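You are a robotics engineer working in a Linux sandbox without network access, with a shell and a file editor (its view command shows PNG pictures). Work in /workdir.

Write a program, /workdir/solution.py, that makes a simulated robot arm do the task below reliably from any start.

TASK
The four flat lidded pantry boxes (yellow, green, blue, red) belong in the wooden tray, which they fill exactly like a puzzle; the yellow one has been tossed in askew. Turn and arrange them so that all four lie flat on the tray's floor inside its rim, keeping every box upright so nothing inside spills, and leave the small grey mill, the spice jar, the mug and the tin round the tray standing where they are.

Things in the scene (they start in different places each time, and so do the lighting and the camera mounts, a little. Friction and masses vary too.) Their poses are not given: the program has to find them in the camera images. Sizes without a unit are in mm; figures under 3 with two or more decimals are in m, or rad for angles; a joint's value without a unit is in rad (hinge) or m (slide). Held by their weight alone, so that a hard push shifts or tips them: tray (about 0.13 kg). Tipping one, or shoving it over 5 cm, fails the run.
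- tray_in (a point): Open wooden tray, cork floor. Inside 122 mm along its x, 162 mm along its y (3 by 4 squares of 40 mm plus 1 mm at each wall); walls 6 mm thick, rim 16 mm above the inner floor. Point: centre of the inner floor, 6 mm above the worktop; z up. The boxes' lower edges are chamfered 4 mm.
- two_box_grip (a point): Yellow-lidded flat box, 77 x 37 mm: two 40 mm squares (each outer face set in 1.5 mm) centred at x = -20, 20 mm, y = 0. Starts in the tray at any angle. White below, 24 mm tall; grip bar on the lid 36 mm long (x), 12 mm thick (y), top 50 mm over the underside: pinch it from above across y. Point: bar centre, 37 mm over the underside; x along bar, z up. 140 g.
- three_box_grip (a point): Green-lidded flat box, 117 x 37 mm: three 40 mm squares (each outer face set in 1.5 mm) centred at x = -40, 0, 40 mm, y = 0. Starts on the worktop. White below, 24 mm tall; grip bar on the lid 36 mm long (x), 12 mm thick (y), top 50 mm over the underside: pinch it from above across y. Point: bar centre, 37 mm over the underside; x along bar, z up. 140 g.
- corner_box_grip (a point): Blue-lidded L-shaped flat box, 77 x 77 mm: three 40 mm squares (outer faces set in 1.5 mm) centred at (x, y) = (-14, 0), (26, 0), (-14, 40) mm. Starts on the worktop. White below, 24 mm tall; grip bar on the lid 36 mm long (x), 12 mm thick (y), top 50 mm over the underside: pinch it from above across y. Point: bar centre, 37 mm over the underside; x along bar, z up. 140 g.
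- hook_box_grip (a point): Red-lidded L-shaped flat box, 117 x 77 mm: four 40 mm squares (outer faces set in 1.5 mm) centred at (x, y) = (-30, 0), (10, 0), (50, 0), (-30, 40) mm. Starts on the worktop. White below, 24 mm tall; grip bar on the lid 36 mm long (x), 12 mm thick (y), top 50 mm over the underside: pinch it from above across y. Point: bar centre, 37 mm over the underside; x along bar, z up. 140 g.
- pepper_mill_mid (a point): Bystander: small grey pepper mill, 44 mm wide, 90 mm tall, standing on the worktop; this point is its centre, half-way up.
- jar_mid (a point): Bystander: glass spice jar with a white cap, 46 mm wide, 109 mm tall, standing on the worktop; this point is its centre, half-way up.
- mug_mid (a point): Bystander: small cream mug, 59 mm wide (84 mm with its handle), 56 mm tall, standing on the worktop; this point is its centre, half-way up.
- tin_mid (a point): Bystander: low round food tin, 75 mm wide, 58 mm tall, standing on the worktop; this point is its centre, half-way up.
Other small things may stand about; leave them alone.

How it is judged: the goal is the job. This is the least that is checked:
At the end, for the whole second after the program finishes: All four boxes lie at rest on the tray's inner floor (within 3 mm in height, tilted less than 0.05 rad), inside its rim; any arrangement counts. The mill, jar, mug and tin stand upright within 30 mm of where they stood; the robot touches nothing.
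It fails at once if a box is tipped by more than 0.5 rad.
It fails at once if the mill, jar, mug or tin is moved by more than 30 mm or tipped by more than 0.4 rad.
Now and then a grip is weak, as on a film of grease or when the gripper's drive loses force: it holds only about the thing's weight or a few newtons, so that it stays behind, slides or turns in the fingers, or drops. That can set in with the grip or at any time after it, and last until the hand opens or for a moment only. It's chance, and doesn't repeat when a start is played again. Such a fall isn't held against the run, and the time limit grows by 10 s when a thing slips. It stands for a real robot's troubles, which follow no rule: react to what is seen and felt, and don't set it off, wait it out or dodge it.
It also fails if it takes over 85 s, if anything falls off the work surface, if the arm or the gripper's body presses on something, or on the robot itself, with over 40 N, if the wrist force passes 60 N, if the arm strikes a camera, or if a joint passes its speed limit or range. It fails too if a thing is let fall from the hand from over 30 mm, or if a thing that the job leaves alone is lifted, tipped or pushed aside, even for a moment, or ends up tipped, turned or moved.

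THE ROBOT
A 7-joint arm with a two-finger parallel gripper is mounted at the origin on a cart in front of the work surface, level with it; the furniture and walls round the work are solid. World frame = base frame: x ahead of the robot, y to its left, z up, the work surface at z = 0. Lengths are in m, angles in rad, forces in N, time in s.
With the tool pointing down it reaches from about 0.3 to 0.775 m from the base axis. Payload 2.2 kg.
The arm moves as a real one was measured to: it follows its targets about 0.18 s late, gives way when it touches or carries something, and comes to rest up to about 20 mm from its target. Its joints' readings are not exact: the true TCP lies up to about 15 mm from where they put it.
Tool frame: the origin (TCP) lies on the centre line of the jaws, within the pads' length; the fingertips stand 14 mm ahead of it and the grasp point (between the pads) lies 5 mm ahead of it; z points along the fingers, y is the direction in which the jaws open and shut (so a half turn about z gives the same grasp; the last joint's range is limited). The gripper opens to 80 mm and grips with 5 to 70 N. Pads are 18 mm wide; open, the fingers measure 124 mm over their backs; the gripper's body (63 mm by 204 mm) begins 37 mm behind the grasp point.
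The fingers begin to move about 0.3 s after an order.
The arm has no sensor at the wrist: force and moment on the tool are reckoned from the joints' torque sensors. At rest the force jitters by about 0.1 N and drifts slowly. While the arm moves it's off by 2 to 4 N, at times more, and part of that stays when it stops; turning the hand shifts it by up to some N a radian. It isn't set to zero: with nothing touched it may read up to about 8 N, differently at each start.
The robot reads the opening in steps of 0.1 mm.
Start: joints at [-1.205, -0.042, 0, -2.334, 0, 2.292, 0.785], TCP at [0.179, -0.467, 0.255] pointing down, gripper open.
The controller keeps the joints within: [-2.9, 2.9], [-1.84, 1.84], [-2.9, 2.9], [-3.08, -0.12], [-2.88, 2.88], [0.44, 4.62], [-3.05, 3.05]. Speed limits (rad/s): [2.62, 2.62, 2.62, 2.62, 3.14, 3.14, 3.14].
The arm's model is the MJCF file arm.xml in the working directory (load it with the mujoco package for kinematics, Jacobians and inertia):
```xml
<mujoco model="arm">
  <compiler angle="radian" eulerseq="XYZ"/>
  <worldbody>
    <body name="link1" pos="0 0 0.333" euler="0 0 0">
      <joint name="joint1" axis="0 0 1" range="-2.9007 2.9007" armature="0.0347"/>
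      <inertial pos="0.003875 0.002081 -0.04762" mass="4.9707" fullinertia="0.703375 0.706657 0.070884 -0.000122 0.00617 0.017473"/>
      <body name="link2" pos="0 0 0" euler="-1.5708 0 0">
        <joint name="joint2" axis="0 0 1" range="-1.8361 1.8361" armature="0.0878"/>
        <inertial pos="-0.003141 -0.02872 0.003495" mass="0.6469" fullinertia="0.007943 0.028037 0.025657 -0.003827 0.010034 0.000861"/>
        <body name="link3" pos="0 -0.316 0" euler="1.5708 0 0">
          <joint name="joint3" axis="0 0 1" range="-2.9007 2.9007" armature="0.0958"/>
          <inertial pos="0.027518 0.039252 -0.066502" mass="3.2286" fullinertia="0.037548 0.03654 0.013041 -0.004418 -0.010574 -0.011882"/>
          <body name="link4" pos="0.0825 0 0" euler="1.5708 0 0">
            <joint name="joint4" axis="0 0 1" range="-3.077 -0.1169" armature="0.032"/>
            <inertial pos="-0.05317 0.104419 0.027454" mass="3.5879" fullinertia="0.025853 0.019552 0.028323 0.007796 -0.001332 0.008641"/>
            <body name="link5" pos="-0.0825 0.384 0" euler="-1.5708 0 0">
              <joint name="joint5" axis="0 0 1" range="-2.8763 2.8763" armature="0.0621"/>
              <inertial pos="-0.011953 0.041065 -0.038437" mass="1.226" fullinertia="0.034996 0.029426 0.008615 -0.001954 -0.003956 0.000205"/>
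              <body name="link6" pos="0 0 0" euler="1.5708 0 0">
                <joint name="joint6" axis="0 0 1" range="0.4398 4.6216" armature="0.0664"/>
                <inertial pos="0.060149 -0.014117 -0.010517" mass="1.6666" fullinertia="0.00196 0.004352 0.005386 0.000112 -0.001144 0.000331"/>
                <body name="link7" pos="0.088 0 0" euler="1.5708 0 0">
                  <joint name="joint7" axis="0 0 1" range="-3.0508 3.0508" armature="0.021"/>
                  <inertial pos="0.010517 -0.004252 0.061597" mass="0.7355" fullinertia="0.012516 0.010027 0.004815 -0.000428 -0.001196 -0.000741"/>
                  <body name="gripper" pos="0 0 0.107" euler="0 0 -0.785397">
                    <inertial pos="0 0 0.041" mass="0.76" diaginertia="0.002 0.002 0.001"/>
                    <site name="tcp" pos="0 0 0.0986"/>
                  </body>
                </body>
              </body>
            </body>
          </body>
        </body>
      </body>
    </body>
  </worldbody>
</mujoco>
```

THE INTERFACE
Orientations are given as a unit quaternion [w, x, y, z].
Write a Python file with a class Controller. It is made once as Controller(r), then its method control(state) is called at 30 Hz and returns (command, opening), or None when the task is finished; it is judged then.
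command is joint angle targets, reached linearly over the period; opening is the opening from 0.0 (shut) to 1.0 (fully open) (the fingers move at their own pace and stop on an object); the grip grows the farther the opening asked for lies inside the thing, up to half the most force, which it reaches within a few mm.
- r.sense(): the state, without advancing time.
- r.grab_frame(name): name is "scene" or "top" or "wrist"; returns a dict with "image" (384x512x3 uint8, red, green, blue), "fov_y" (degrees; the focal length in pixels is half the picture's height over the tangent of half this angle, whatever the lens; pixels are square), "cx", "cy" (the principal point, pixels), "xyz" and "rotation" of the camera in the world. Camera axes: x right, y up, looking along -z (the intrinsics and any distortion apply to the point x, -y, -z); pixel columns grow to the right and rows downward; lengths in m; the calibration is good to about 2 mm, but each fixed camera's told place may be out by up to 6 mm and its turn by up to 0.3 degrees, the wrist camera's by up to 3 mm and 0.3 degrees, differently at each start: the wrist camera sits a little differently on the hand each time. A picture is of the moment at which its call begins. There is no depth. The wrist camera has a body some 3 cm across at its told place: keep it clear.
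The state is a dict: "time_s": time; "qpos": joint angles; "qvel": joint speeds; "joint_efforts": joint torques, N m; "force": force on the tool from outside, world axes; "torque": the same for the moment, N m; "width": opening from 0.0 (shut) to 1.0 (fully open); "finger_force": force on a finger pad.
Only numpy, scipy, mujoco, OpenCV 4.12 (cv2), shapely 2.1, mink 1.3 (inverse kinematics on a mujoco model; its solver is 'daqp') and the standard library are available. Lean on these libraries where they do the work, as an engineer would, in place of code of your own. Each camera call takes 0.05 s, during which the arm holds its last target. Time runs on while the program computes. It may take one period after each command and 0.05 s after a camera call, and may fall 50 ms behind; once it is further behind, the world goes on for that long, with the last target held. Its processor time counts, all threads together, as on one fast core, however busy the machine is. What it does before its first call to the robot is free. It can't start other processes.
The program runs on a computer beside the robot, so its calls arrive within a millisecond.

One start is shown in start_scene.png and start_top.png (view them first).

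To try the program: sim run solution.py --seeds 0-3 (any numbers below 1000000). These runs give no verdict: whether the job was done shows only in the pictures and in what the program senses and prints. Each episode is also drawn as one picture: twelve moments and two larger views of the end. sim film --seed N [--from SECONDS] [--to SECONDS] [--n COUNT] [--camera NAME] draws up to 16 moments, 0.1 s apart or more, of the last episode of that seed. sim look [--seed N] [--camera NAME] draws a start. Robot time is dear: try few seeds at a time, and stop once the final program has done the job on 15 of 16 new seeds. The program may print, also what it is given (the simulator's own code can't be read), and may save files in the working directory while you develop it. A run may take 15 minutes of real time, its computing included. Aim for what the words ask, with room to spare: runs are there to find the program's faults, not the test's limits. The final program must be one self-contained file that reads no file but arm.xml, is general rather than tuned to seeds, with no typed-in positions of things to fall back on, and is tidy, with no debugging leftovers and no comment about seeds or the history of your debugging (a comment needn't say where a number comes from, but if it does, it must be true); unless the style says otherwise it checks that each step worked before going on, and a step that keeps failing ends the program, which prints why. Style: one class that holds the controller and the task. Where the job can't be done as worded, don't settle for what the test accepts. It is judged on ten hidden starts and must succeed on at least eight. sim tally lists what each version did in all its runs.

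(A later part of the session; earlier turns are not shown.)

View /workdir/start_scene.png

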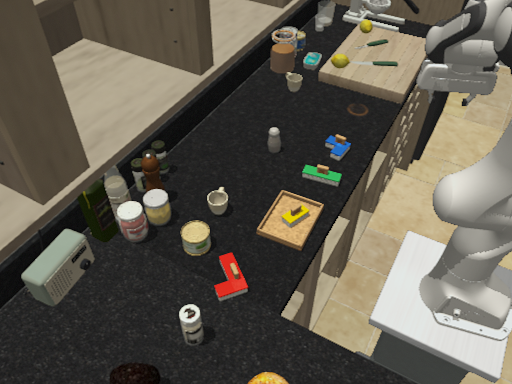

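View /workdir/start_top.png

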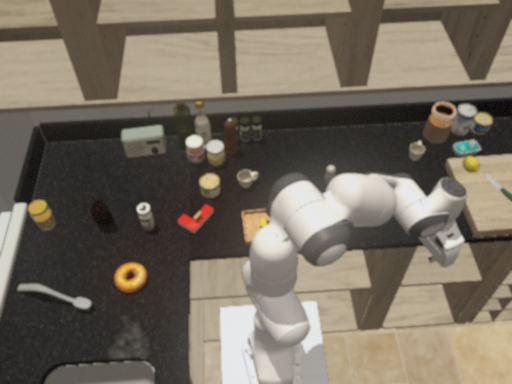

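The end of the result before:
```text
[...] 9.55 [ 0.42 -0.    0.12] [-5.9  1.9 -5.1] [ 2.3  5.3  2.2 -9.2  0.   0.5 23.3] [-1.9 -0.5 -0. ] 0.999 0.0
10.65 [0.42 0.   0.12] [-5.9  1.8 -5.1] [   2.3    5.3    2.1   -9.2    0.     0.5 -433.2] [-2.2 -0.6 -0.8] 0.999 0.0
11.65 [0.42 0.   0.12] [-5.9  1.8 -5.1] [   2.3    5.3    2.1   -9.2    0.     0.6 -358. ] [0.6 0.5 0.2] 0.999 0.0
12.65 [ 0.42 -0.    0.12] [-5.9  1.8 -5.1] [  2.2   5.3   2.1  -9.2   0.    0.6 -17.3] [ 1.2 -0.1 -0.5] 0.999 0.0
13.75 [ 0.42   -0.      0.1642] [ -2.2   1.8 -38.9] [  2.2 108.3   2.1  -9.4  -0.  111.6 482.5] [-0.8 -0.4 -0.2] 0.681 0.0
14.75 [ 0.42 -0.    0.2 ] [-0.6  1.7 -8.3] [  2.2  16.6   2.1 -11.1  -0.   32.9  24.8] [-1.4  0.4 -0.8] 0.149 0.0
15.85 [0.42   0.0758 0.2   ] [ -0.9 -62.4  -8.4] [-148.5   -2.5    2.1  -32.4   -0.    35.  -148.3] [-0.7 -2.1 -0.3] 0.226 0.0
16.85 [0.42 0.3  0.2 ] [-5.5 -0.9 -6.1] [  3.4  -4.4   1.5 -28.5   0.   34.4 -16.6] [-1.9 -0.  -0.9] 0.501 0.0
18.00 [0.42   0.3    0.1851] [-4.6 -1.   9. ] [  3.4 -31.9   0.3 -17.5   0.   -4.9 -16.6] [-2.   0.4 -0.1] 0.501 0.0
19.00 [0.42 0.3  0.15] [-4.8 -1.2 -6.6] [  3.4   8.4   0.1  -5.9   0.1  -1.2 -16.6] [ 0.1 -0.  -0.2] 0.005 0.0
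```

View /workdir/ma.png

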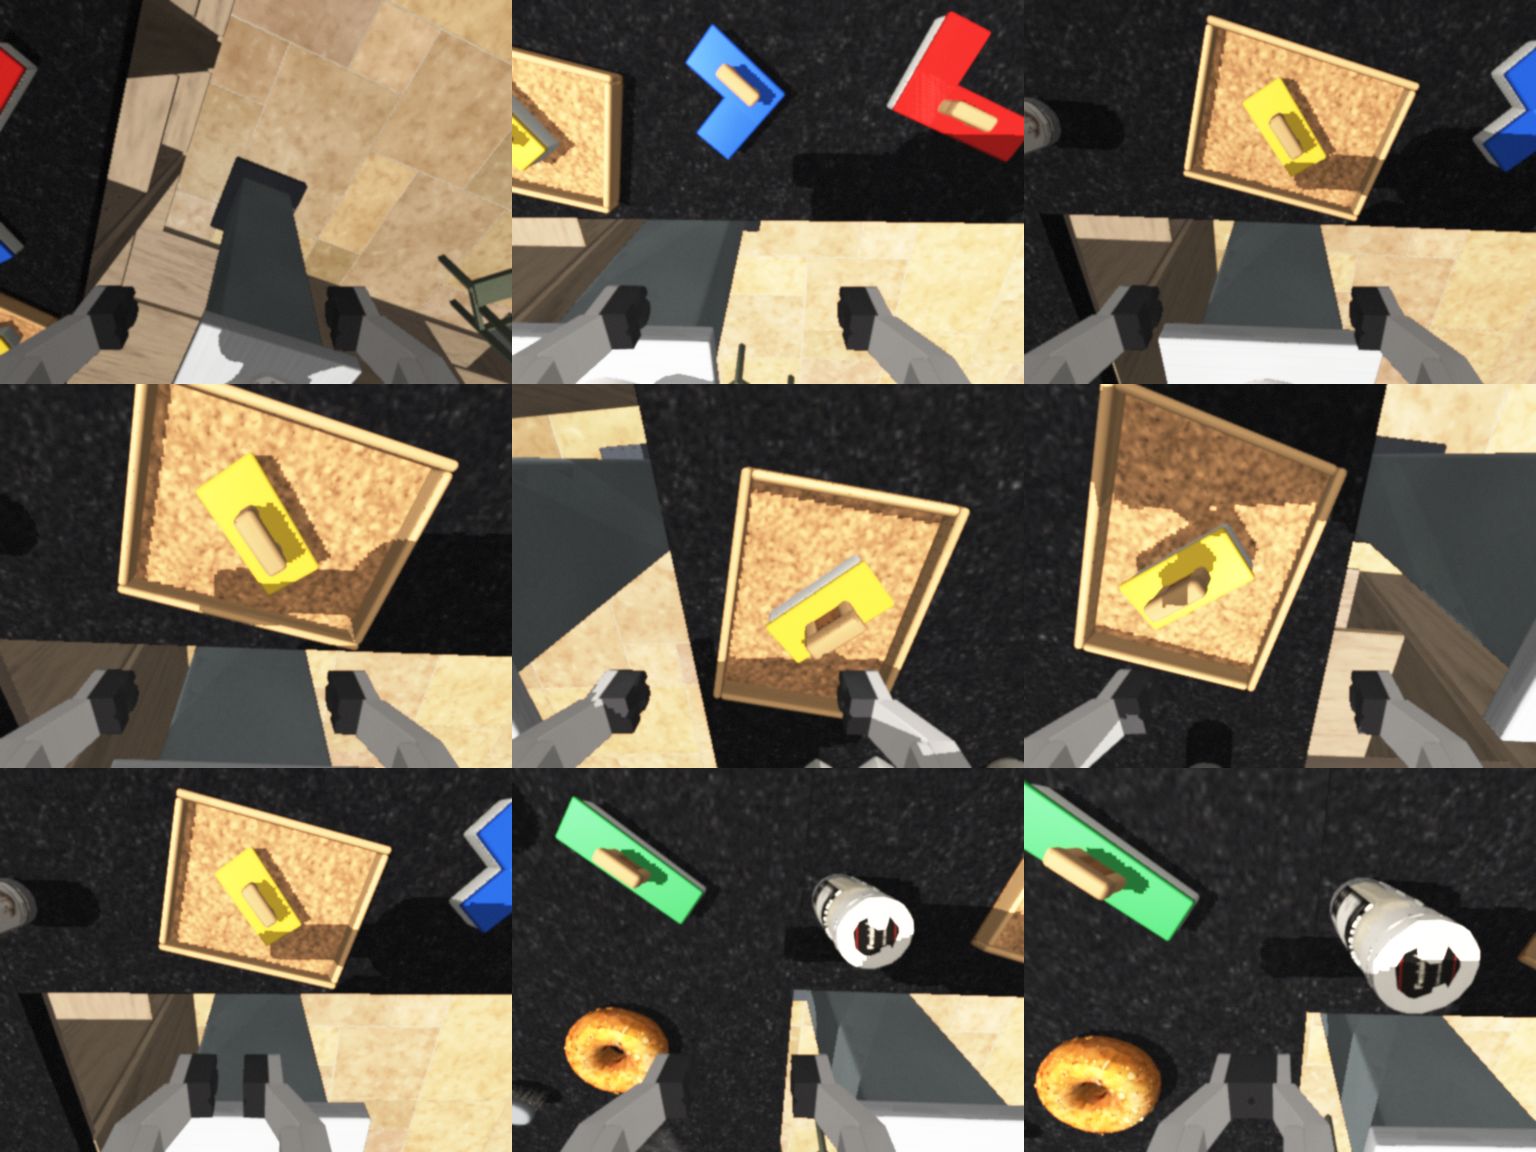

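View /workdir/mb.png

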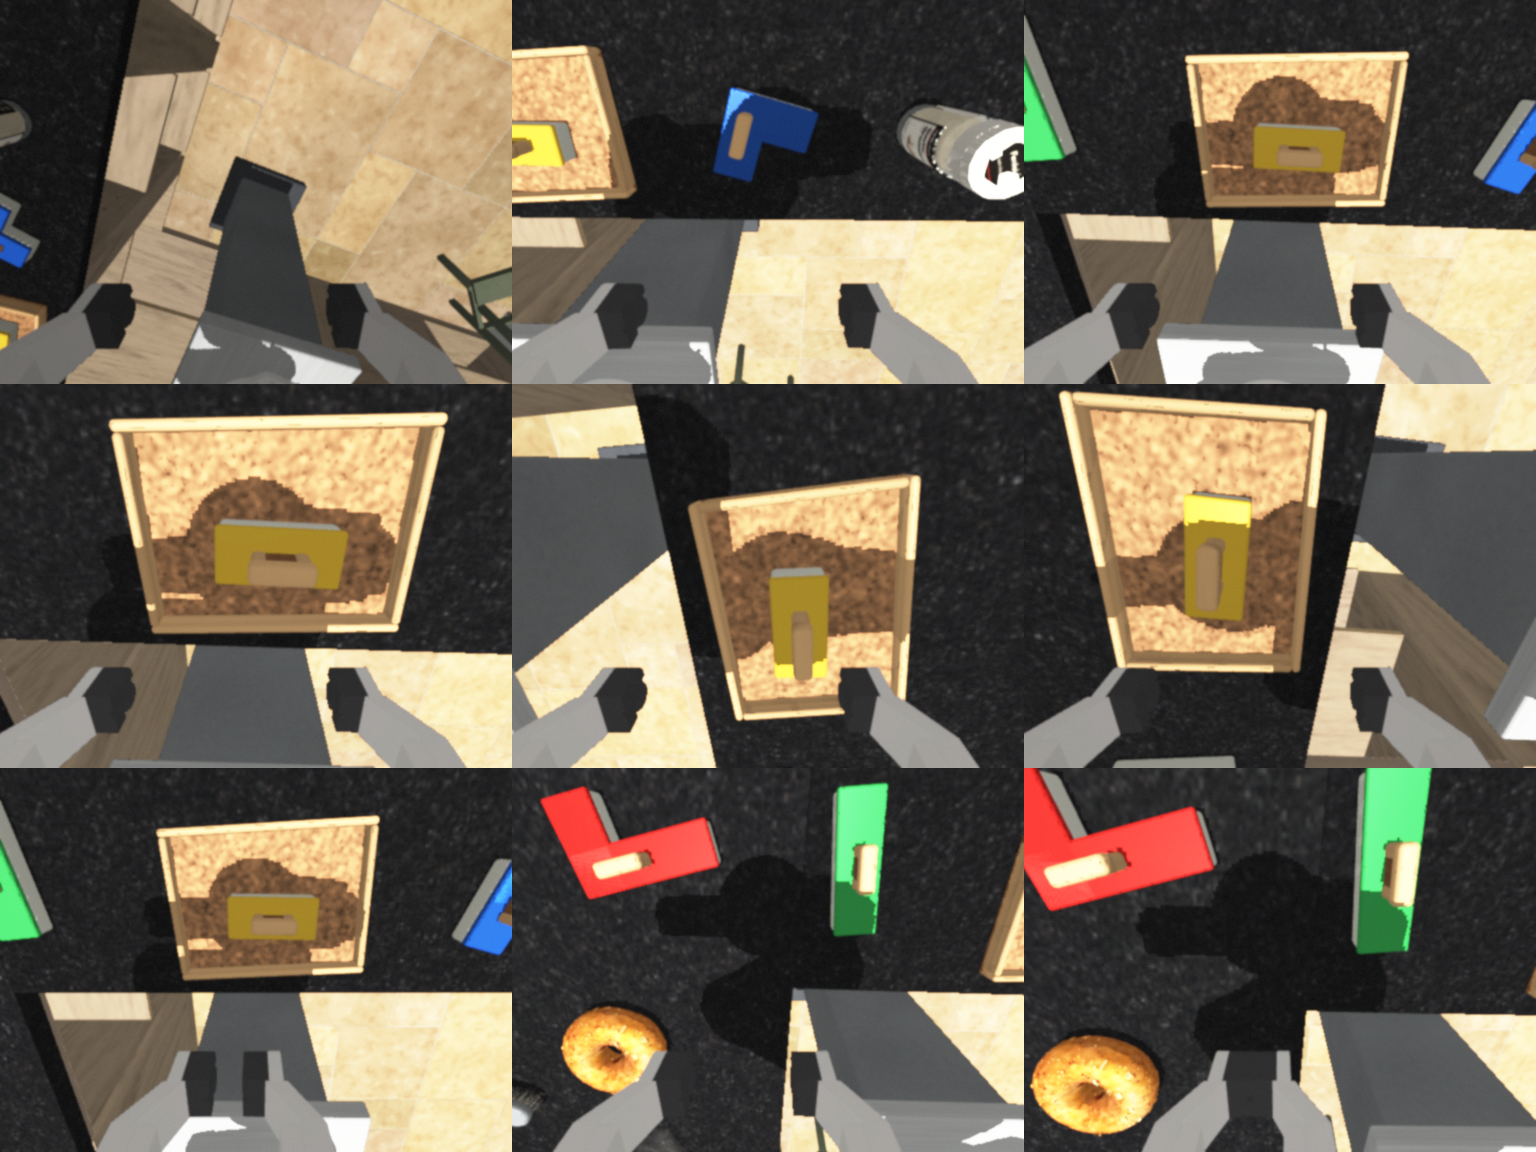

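```bash
cd /workdir; cat > z.py <<'E'
import pickle,numpy as np,cv2
A=[f for n,s,f in pickle.load(open('data/pa.pkl','rb'))[1] if n=='wrist']
B=[f for n,s,f in pickle.load(open('data/pb.pkl','rb'))[1] if n=='wrist']
def c(f,x,y): return cv2.resize(f['image'][y:y+96,x:x+128,::-1],None,fx=4,fy=4,interpolation=cv2.INTER_CUBIC)
T=[c(A[4],250,180),c(A[1],370,20),c(A[8],10,50),c(B[3],220,120),c(B[3],100,20),c(A[3],340,50),c(A[1],20,40),c(B[8],310,60),c(A[5],40,220)]
cv2.imwrite('m.png',np.vstack([np.hstack(T[k:k+3]) for k in (0,3,6)]))
S=[f for n,s,f in pickle.load(open('data/pa.pkl','rb'))[1] if n!='wrist']
S=[S[i]['image'][...,::-1] for i in (0,1,2,3,4,5,10,11,6)]
cv2.imwrite('m2.png',np.vstack([np.hstack(S[k:k+3]) for k in (0,3,6)]))
E
python z.py
cat > idn.py <<'E'
import pickle,numpy as np,mujoco,probe
from scipy.interpolate import CubicSpline
from scipy.optimize import least_squares
np.set_printoptions(precision=3,suppress=True,linewidth=200)
c=probe.Controller(None)
log,fr=pickle.load(open('data/pa.pkl','rb'))
t=np.array([l[0]['time_s'] for l in log]);q=np.array([l[0]['qpos'] for l in log]);v=np.array([l[0]['qvel'] for l in log]);u=np.array([l[1] for l in log])
a=np.gradient(v,t,axis=0)
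Js=[];T=[]
for i in range(len(t)):
    c.fk(q[i]);J=np.zeros((6,7));mujoco.mj_jacSite(c.m,c.d,J[:3],J[3:],0);Js.append(J)
    mujoco.mj_forward(c.m,c.d);r=np.zeros(7);mujoco.mj_mulM(c.m,c.d,r,a[i]);T.append(r)
Js=np.array(Js);T=np.array(T)
x0=np.r_[40,30,50,25,35,25,10,750,15,4,6,5,5,3,2,1,37,2]
for dl in (0,.01,.02,.03,.04,.05,.06,.08):
    ud=np.array([np.interp(t-dl,t+1/30,u[:,j]) for j in range(7)]).T
    def res(x):
        g=x0*np.exp(x[:18]);e=ud-q
        tau=g[:7]*e+np.einsum('nji,j,njk,nk->ni',Js,np.repeat(g[7:9],3),Js,e)-g[9:16]*v-np.einsum('nji,j,njk,nk->ni',Js,np.repeat(g[16:18],3),Js,v)
        return np.r_[((tau-T-x[18:25]*np.sign(v)-x[25:32])[abs(v)>.02]),x[:18]*.5,x[18:]*.01]
    s=least_squares(res,np.zeros(32));print(dl,s.fun.std(),x0*np.exp(s.x[:18]),s.x[18:25],s.x[25:])
E
python idn.py
```

View /workdir/m.png

View /workdir/m2.png

```text
0 0.1837272991798661 [ 24.738  28.308  50.      5.906  35.     11.538   0.968 182.599   2.454   3.824   4.564   5.      2.054   3.      2.116   0.244  26.467   0.453] [ 0.288  1.007  0.     0.42  -0.     0.102  0.043] [ 0.288 -0.818  0.     0.508 -0.     0.068  0.018]
0.01 0.17848935811986713 [ 27.049  29.659  50.      6.668  35.     12.944   1.    197.949   2.705   3.986   4.795   5.      2.198   3.      2.248   0.252  27.378   0.468] [ 0.269  1.016  0.     0.453 -0.     0.125  0.045] [ 0.269 -0.878  0.     0.55  -0.     0.065  0.018]
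0.02 0.1742384446629931 [ 29.992  31.149  50.      7.603  35.     14.673   1.025 215.284   2.98    4.205   5.057   5.      2.375   3.      2.409   0.26   28.331   0.48 ] [0.247 1.025 0.    0.491 0.    0.155 0.047] [ 0.247 -0.944 -0.     0.598  0.     0.06   0.018]
0.03 0.17188835734534985 [ 33.883  32.835  50.      8.746  35.     16.814   1.036 234.656   3.266   4.513   5.362   5.      2.593   3.      2.604   0.27   29.276   0.485] [ 0.22   1.035 -0.     0.532 -0.     0.19   0.048] [ 0.22  -1.019 -0.     0.65  -0.     0.051  0.018]
0.04 0.17275919378444893 [ 38.196  34.886  50.      9.972  35.     19.322   1.034 254.98    3.514   4.806   5.702   5.      2.808   3.      2.809   0.277  29.891   0.477] [ 0.195  1.05   0.     0.577 -0.     0.232  0.049] [ 0.195 -1.099  0.     0.705  0.     0.039  0.016]
0.05 0.1771643965920883 [ 43.428  37.387  50.     11.297  35.     22.365   1.014 276.612   3.715   5.14    6.1     5.      3.028   3.      3.041   0.284  30.218   0.455] [0.169 1.07  0.    0.626 0.    0.281 0.049] [ 0.169 -1.187 -0.     0.764  0.     0.021  0.014]
0.06 0.186364348148889 [ 50.701  40.487  50.     12.73   35.     26.172   0.973 299.427   3.858   5.635   6.59    5.      3.268   3.      3.318   0.293  30.222   0.415] [0.137 1.096 0.    0.677 0.    0.343 0.048] [ 0.137 -1.284  0.     0.824 -0.    -0.005  0.01 ]
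0.08 0.2186319030312444 [ 69.566  48.912  50.     15.065  35.     36.158   0.86  344.503   3.964   6.691   7.765   5.      3.59    3.      3.907   0.309  28.445   0.302] [ 0.07   1.174  0.     0.779 -0.     0.507  0.043] [ 0.07  -1.498  0.     0.94  -0.    -0.087  0.   ]
```

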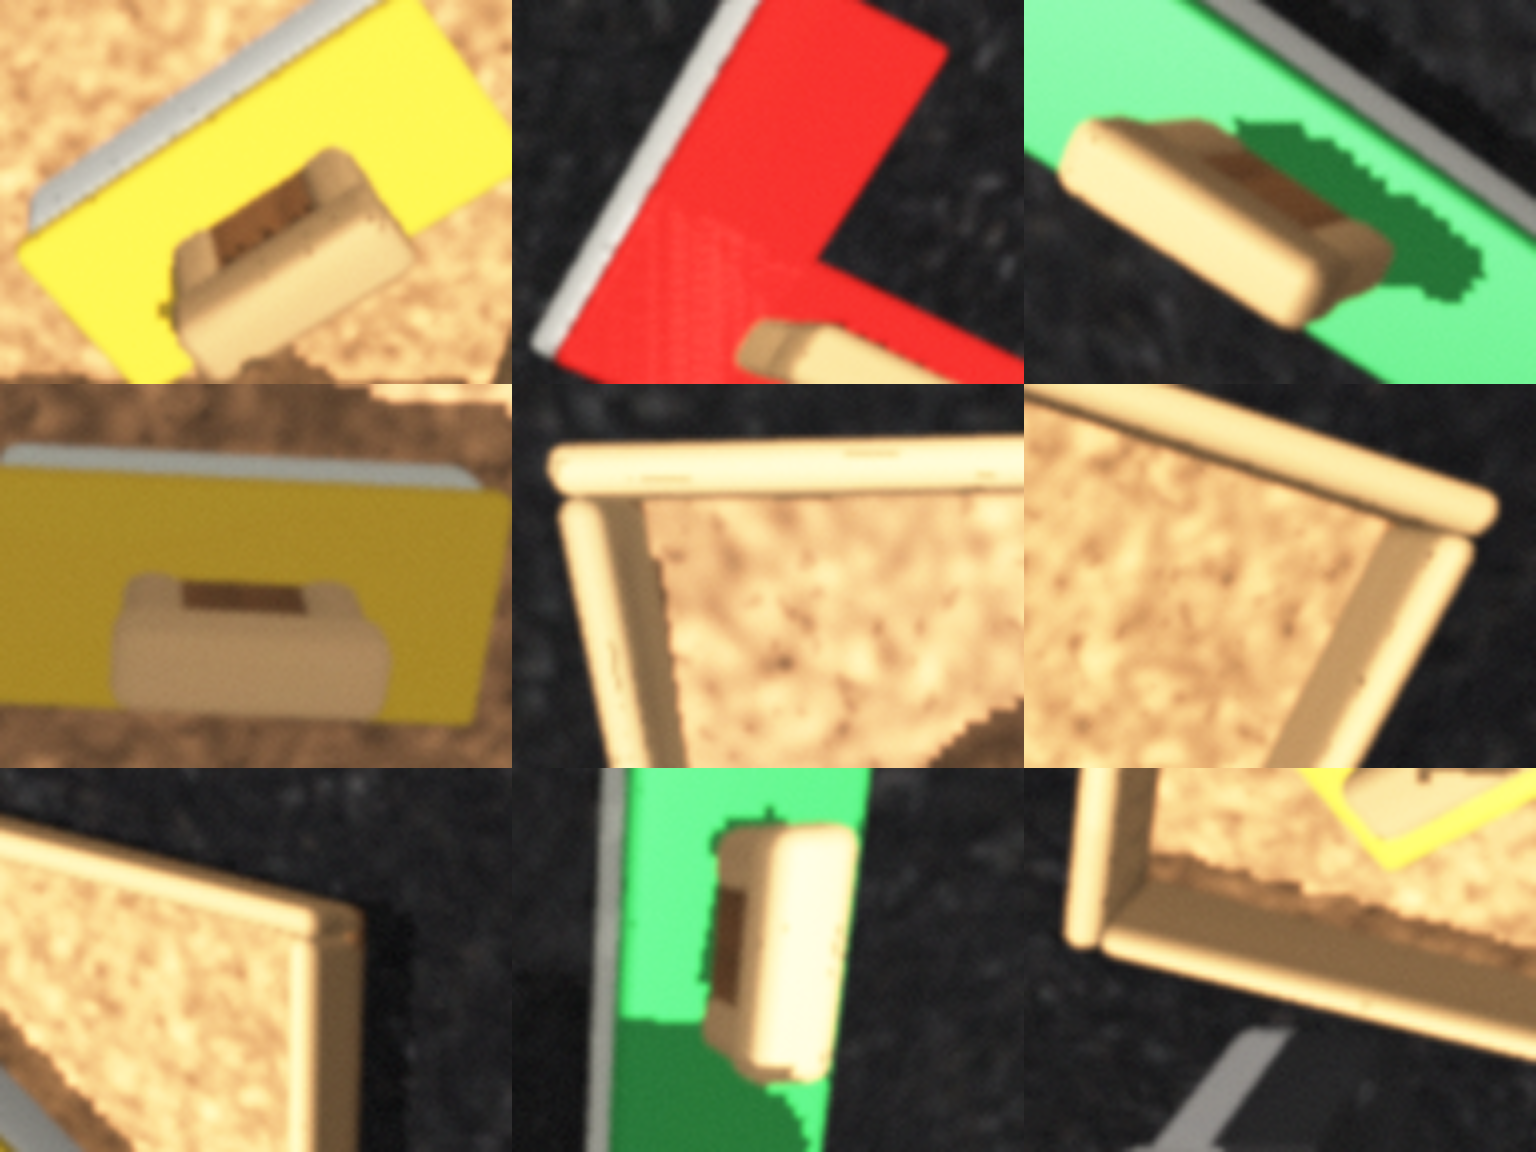

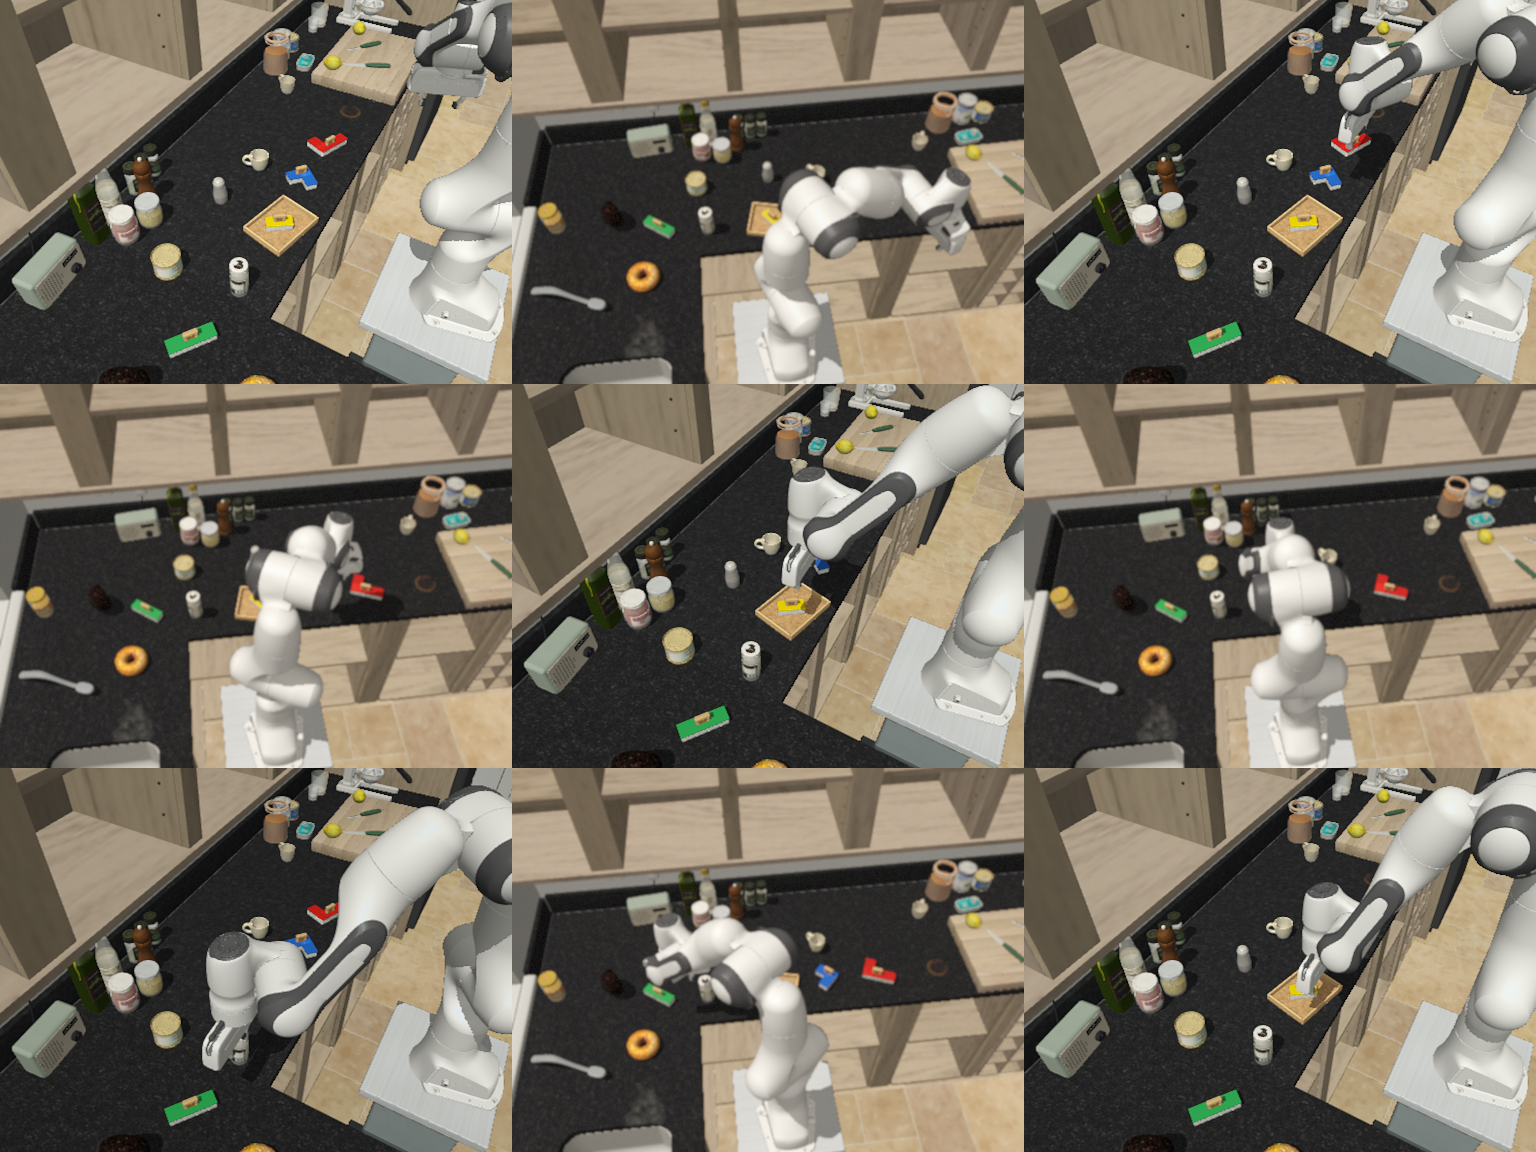

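```bash
cd /workdir; cat > idn2.py <<'E'
exec(open('idn.py').read().split('x0=')[0])
for j in (0,1,3,5,6):
  for dl in (-.02,0,.02,.04,.06):
    ud=np.interp(t-dl,t+1/30,u[:,j]);k=abs(v[:,j])>.01
    A=np.c_[v[:,j],T[:,j],np.sign(v[:,j]),np.ones(len(t))][k];x=np.linalg.lstsq(A,(ud-q[:,j])[k],rcond=None)[0]
    print(j+1,dl,x*1e3,(A@x-(ud-q[:,j])[k]).std()*1e3)
i=np.searchsorted(t,7.5)
for k in range(i,i+52,2): print('%.3f'%t[k],u[k,6].round(4),q[k,6].round(4),v[k,6].round(3),log[k][0]['joint_efforts'])
i=np.searchsorted(t,5.5)
for k in range(i,i+36,1): print('%.3f'%t[k],(u[k]-q[k])[[1,3,5]]*1e3,v[k,[1,3,5]],log[k][0]['joint_efforts'][[1,3,5]],log[k][0]['force'])
E
python idn2.py
```

```text
1 -0.02 [163.176  17.98    6.175   6.175] 7.045085066320695
1 0 [151.099  15.124   4.554   4.554] 5.920274179418019
1 0.02 [137.147  12.636   3.303   3.303] 5.0112112416583425
1 0.04 [122.641  10.292   2.163   2.163] 4.22143481392329
1 0.06 [107.032   8.232   1.245   1.245] 3.60385427777705
2 -0.02 [156.465  20.511  30.15   -9.719] 11.780321115779204
2 0 [153.624  18.35   27.888 -10.1  ] 10.496658339922634
2 0.02 [148.581  16.133  25.767 -10.457] 9.489859461198844
2 0.04 [142.717  13.925  23.717 -10.8  ] 8.7450923381618
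2 0.06 [135.215  11.732  21.806 -11.118] 8.283758771823715
4 -0.02 [264.401  26.634   7.539   2.951] 18.72149448957027
4 0 [250.986  21.735   7.494   2.79 ] 16.841262696127032
4 0.02 [235.449  17.095   7.6     2.671] 15.142398585181201
4 0.04 [219.252  12.59    7.75    2.565] 13.598443911257972
4 0.06 [201.739   8.354   7.987   2.484] 12.264737220748877
6 -0.02 [ 164.51  -111.117   25.468  -12.182] 15.986686024477194
6 0 [154.835 -95.602  24.396 -12.152] 13.742785583954664
6 0.02 [142.91  -81.401  23.525 -12.119] 11.651634121712343
6 0.04 [130.242 -67.759  22.723 -12.086] 9.688579749719478
6 0.06 [116.096 -55.23   22.062 -12.05 ] 7.918794397736398
7 -0.02 [217.488 582.752  16.459  -0.03 ] 31.065737909882255
7 0 [200.22  446.583  14.935  -0.196] 29.14169351789127
7 0.02 [181.947 326.695  13.949  -0.244] 27.7583997745785
7 0.04 [163.379 213.039  13.124  -0.262] 26.75169405524638
7 0.06 [144.225 111.811  12.62   -0.218] 26.10656204791326
7.583 0.7831 0.7691 -0.0 [ -1.184 -27.141  -1.188  17.929   0.443   3.072   0.431]
7.650 0.7681 0.7691 -0.0 [ -1.216 -27.123  -1.174  17.963   0.446   3.08    0.406]
7.717 0.7322 0.7691 -0.0 [ -1.079 -27.171  -1.065  17.96    0.362   3.116   0.216]
7.783 0.6708 0.7691 -0.0 [ -0.747 -27.154  -0.71   17.989   0.008   3.088  -0.396]
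7.850 0.583 0.7642 -0.224 [ -0.499 -27.169  -0.477  18.     -0.245   3.099  -0.824]
7.917 0.4706 0.7364 -0.614 [ -0.423 -27.177  -0.436  17.883  -0.179   3.067  -0.845]
7.983 0.3378 0.6823 -1.008 [ -0.358 -26.928  -0.318  17.743  -0.125   3.003  -0.856]
8.050 0.1904 0.6027 -1.38 [ -0.936 -26.935  -0.919  17.535   0.024   3.019  -0.839]
8.117 0.0354 0.4994 -1.71 [ -1.033 -26.801  -0.989  17.666   0.118   3.042  -0.855]
8.183 -0.1196 0.3764 -1.97 [ -1.045 -27.062  -0.978  18.056   0.159   3.164  -0.832]
8.250 -0.2669 0.2394 -2.111 [ -1.423 -27.109  -1.369  18.251   0.366   3.207  -0.578]
8.317 -0.3998 0.098 -2.123 [ -1.267 -27.411  -1.215  18.363   0.394   3.271  -0.563]
8.383 -0.5122 -0.0435 -2.123 [ -1.47  -27.063  -1.421  18.072   0.47    3.179  -0.451]
8.450 -0.6 -0.1849 -2.117 [ -1.386 -27.275  -1.375  17.993   0.483   3.213  -0.424]
8.517 -0.6613 -0.3195 -1.885 [ -1.185 -27.341  -1.17   18.449   0.472   3.339  -0.355]
8.583 -0.6973 -0.4344 -1.555 [ -1.094 -27.795  -1.058  19.133   0.399   3.527  -0.332]
8.650 -0.7122 -0.5262 -1.195 [ -0.801 -27.245  -0.769  18.595   0.334   3.346  -0.344]
8.717 -0.7146 -0.5936 -0.832 [ -0.878 -27.541  -0.812  18.971   0.322   3.479  -0.284]
8.783 -0.7146 -0.6379 -0.508 [ -0.739 -27.711  -0.648  18.945   0.277   3.482  -0.3  ]
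8.850 -0.7146 -0.6634 -0.274 [ -0.65  -27.366  -0.637  18.614   0.201   3.337  -0.356]
8.917 -0.7146 -0.6768 -0.142 [ -0.572 -27.463  -0.528  18.601   0.129   3.358  -0.415]
8.983 -0.7146 -0.6838 -0.074 [ -0.629 -27.498  -0.584  18.616   0.138   3.392  -0.442]
9.050 -0.7146 -0.6874 -0.038 [ -0.602 -27.511  -0.552  18.634   0.115   3.373  -0.414]
9.117 -0.7146 -0.6893 -0.019 [ -0.666 -27.405  -0.605  18.616   0.129   3.344  -0.462]
9.183 -0.7146 -0.6903 -0.01 [ -0.546 -27.472  -0.497  18.665   0.125   3.378  -0.457]
9.250 -0.7146 -0.6907 -0.005 [ -0.581 -27.484  -0.501  18.691   0.089   3.407  -0.478]
5.500 [-29.414 -18.098   9.757] [ 0.     0.    -0.001] [-24.367  18.928   2.851] [ 0.811  2.166 -1.292]
5.683 [-28.555 -18.34   10.872] [-0.    -0.001 -0.   ] [-24.4    18.885   2.825] [ 0.851  2.046 -1.182]
5.717 [-26.45  -18.932  13.549] [0.001 0.    0.   ] [-24.355  18.878   2.812] [ 0.792  2.202 -1.201]
5.750 [-22.699 -19.962  18.347] [ 0.001  0.    -0.   ] [-24.354  18.863   2.854] [ 0.823  2.03  -1.17 ]
5.783 [-17.061 -21.475  25.46 ] [-0.    -0.002  0.003] [-24.246  18.798   2.836] [ 0.807  2.396 -0.977]
5.817 [ -9.402 -23.336  34.873] [ 0.    -0.003  0.012] [-24.012  18.66    2.809] [ 0.928  2.245 -1.155]
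5.850 [  0.303 -25.331  46.234] [-0.    -0.014  0.03 ] [-23.652  18.474   2.846] [ 0.906  2.038 -1.053]
5.883 [ 11.96  -27.15   58.991] [ 0.001 -0.031  0.058] [-23.148  18.281   2.835] [ 1.12   2.114 -0.987]
5.917 [ 25.418 -28.391  72.554] [-0.    -0.054  0.098] [-22.474  18.111   2.879] [ 0.804  2.428 -0.786]
5.950 [ 40.43  -28.672  86.191] [ 0.    -0.085  0.144] [-21.691  17.881   2.851] [ 0.882  2.499 -0.841]
5.983 [ 56.417 -27.814  99.132] [ 0.014 -0.112  0.198] [-20.815  17.732   2.839] [ 0.744  2.293 -0.485]
6.017 [ 72.407 -25.831 110.616] [ 0.047 -0.134  0.261] [-20.215  17.611   2.85 ] [ 0.585  2.511 -0.542]
6.050 [ 87.364 -22.84  119.894] [ 0.097 -0.148  0.326] [-19.76   17.539   2.858] [ 0.067  2.591 -0.239]
6.083 [100.319 -19.093 126.427] [ 0.156 -0.158  0.391] [-19.587  17.503   2.839] [ 0.296  2.678 -0.668]
6.117 [110.519 -14.756 129.779] [ 0.222 -0.16   0.449] [-19.534  17.446   2.854] [ 0.116  2.491 -0.565]
6.150 [117.294 -10.108 129.79 ] [ 0.29  -0.154  0.499] [-19.848  17.425   2.85 ] [ 0.394  2.479 -0.778]
6.183 [120.22   -5.469 126.422] [ 0.354 -0.142  0.537] [-20.379  17.622   2.928] [ 0.067  2.457 -1.194]
6.217 [119.13   -1.123 119.878] [ 0.411 -0.124  0.558] [-20.888  17.427   2.854] [ 0.531  1.565 -1.163]
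6.250 [114.074   2.687 110.487] [ 0.457 -0.102  0.563] [-21.85   17.388   2.888] [ 0.809  1.202 -1.782]
6.283 [105.34    5.721  98.77 ] [ 0.489 -0.076  0.553] [-22.925  17.689   2.951] [ 0.385  0.787 -2.505]
6.317 [93.502  7.858 85.402] [ 0.506 -0.047  0.526] [-23.776  17.399   2.905] [ 1.019  0.38  -2.601]
6.350 [79.292  9.081 71.119] [ 0.506 -0.022  0.484] [-24.863  17.613   2.969] [ 0.302  0.809 -2.94 ]
6.383 [63.832  9.422 56.903] [0.487 0.002 0.434] [-25.796  17.688   3.039] [-0.034  0.921 -3.316]
6.417 [48.465  9.42  43.234] [0.445 0.001 0.389] [-26.58   17.906   3.012] [ 0.018  1.563 -3.319]
6.450 [34.51   9.417 31.202] [ 0.391 -0.     0.331] [-27.253  18.316   3.054] [-0.639  1.297 -3.08 ]
6.483 [22.523  9.423 21.206] [ 0.328 -0.     0.267] [-28.032  18.729   3.163] [-1.053  1.313 -3.734]
6.517 [12.714  9.427 13.35 ] [0.259 0.    0.203] [-28.308  18.8     3.175] [-1.46   0.728 -3.743]
6.550 [5.178 9.413 7.564] [ 0.191 -0.001  0.145] [-28.237  18.562   3.154] [-0.882  0.921 -3.559]
6.583 [-0.125  9.401  3.679] [0.128 0.    0.092] [-28.15   18.496   3.131] [-0.943  0.964 -3.616]
6.617 [-3.436  9.412  1.366] [0.072 0.    0.05 ] [-27.948  18.492   3.158] [-1.353  1.143 -3.463]
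6.650 [-5.05   9.408  0.333] [0.024 0.    0.016] [-27.43   18.205   3.151] [-1.147  1.315 -3.273]
6.683 [-5.335  9.409  0.205] [-0.007  0.     0.004] [-27.171  18.065   3.129] [-1.506  1.384 -3.001]
6.717 [-5.34   9.275  0.071] [0.003 0.004 0.003] [-27.125  17.934   3.035] [-0.64   1.439 -2.706]
6.750 [-5.336  9.225 -0.059] [0.002 0.001 0.004] [-27.13   17.973   3.036] [-0.895  1.38  -2.472]
6.783 [-5.323  9.222 -0.139] [-0.001 -0.     0.001] [-27.145  17.946   3.089] [-1.089  1.11  -2.706]
6.817 [-5.324  9.213 -0.186] [ 0.001  0.001 -0.001] [-27.138  17.937   3.107] [-0.795  1.481 -2.579]
```

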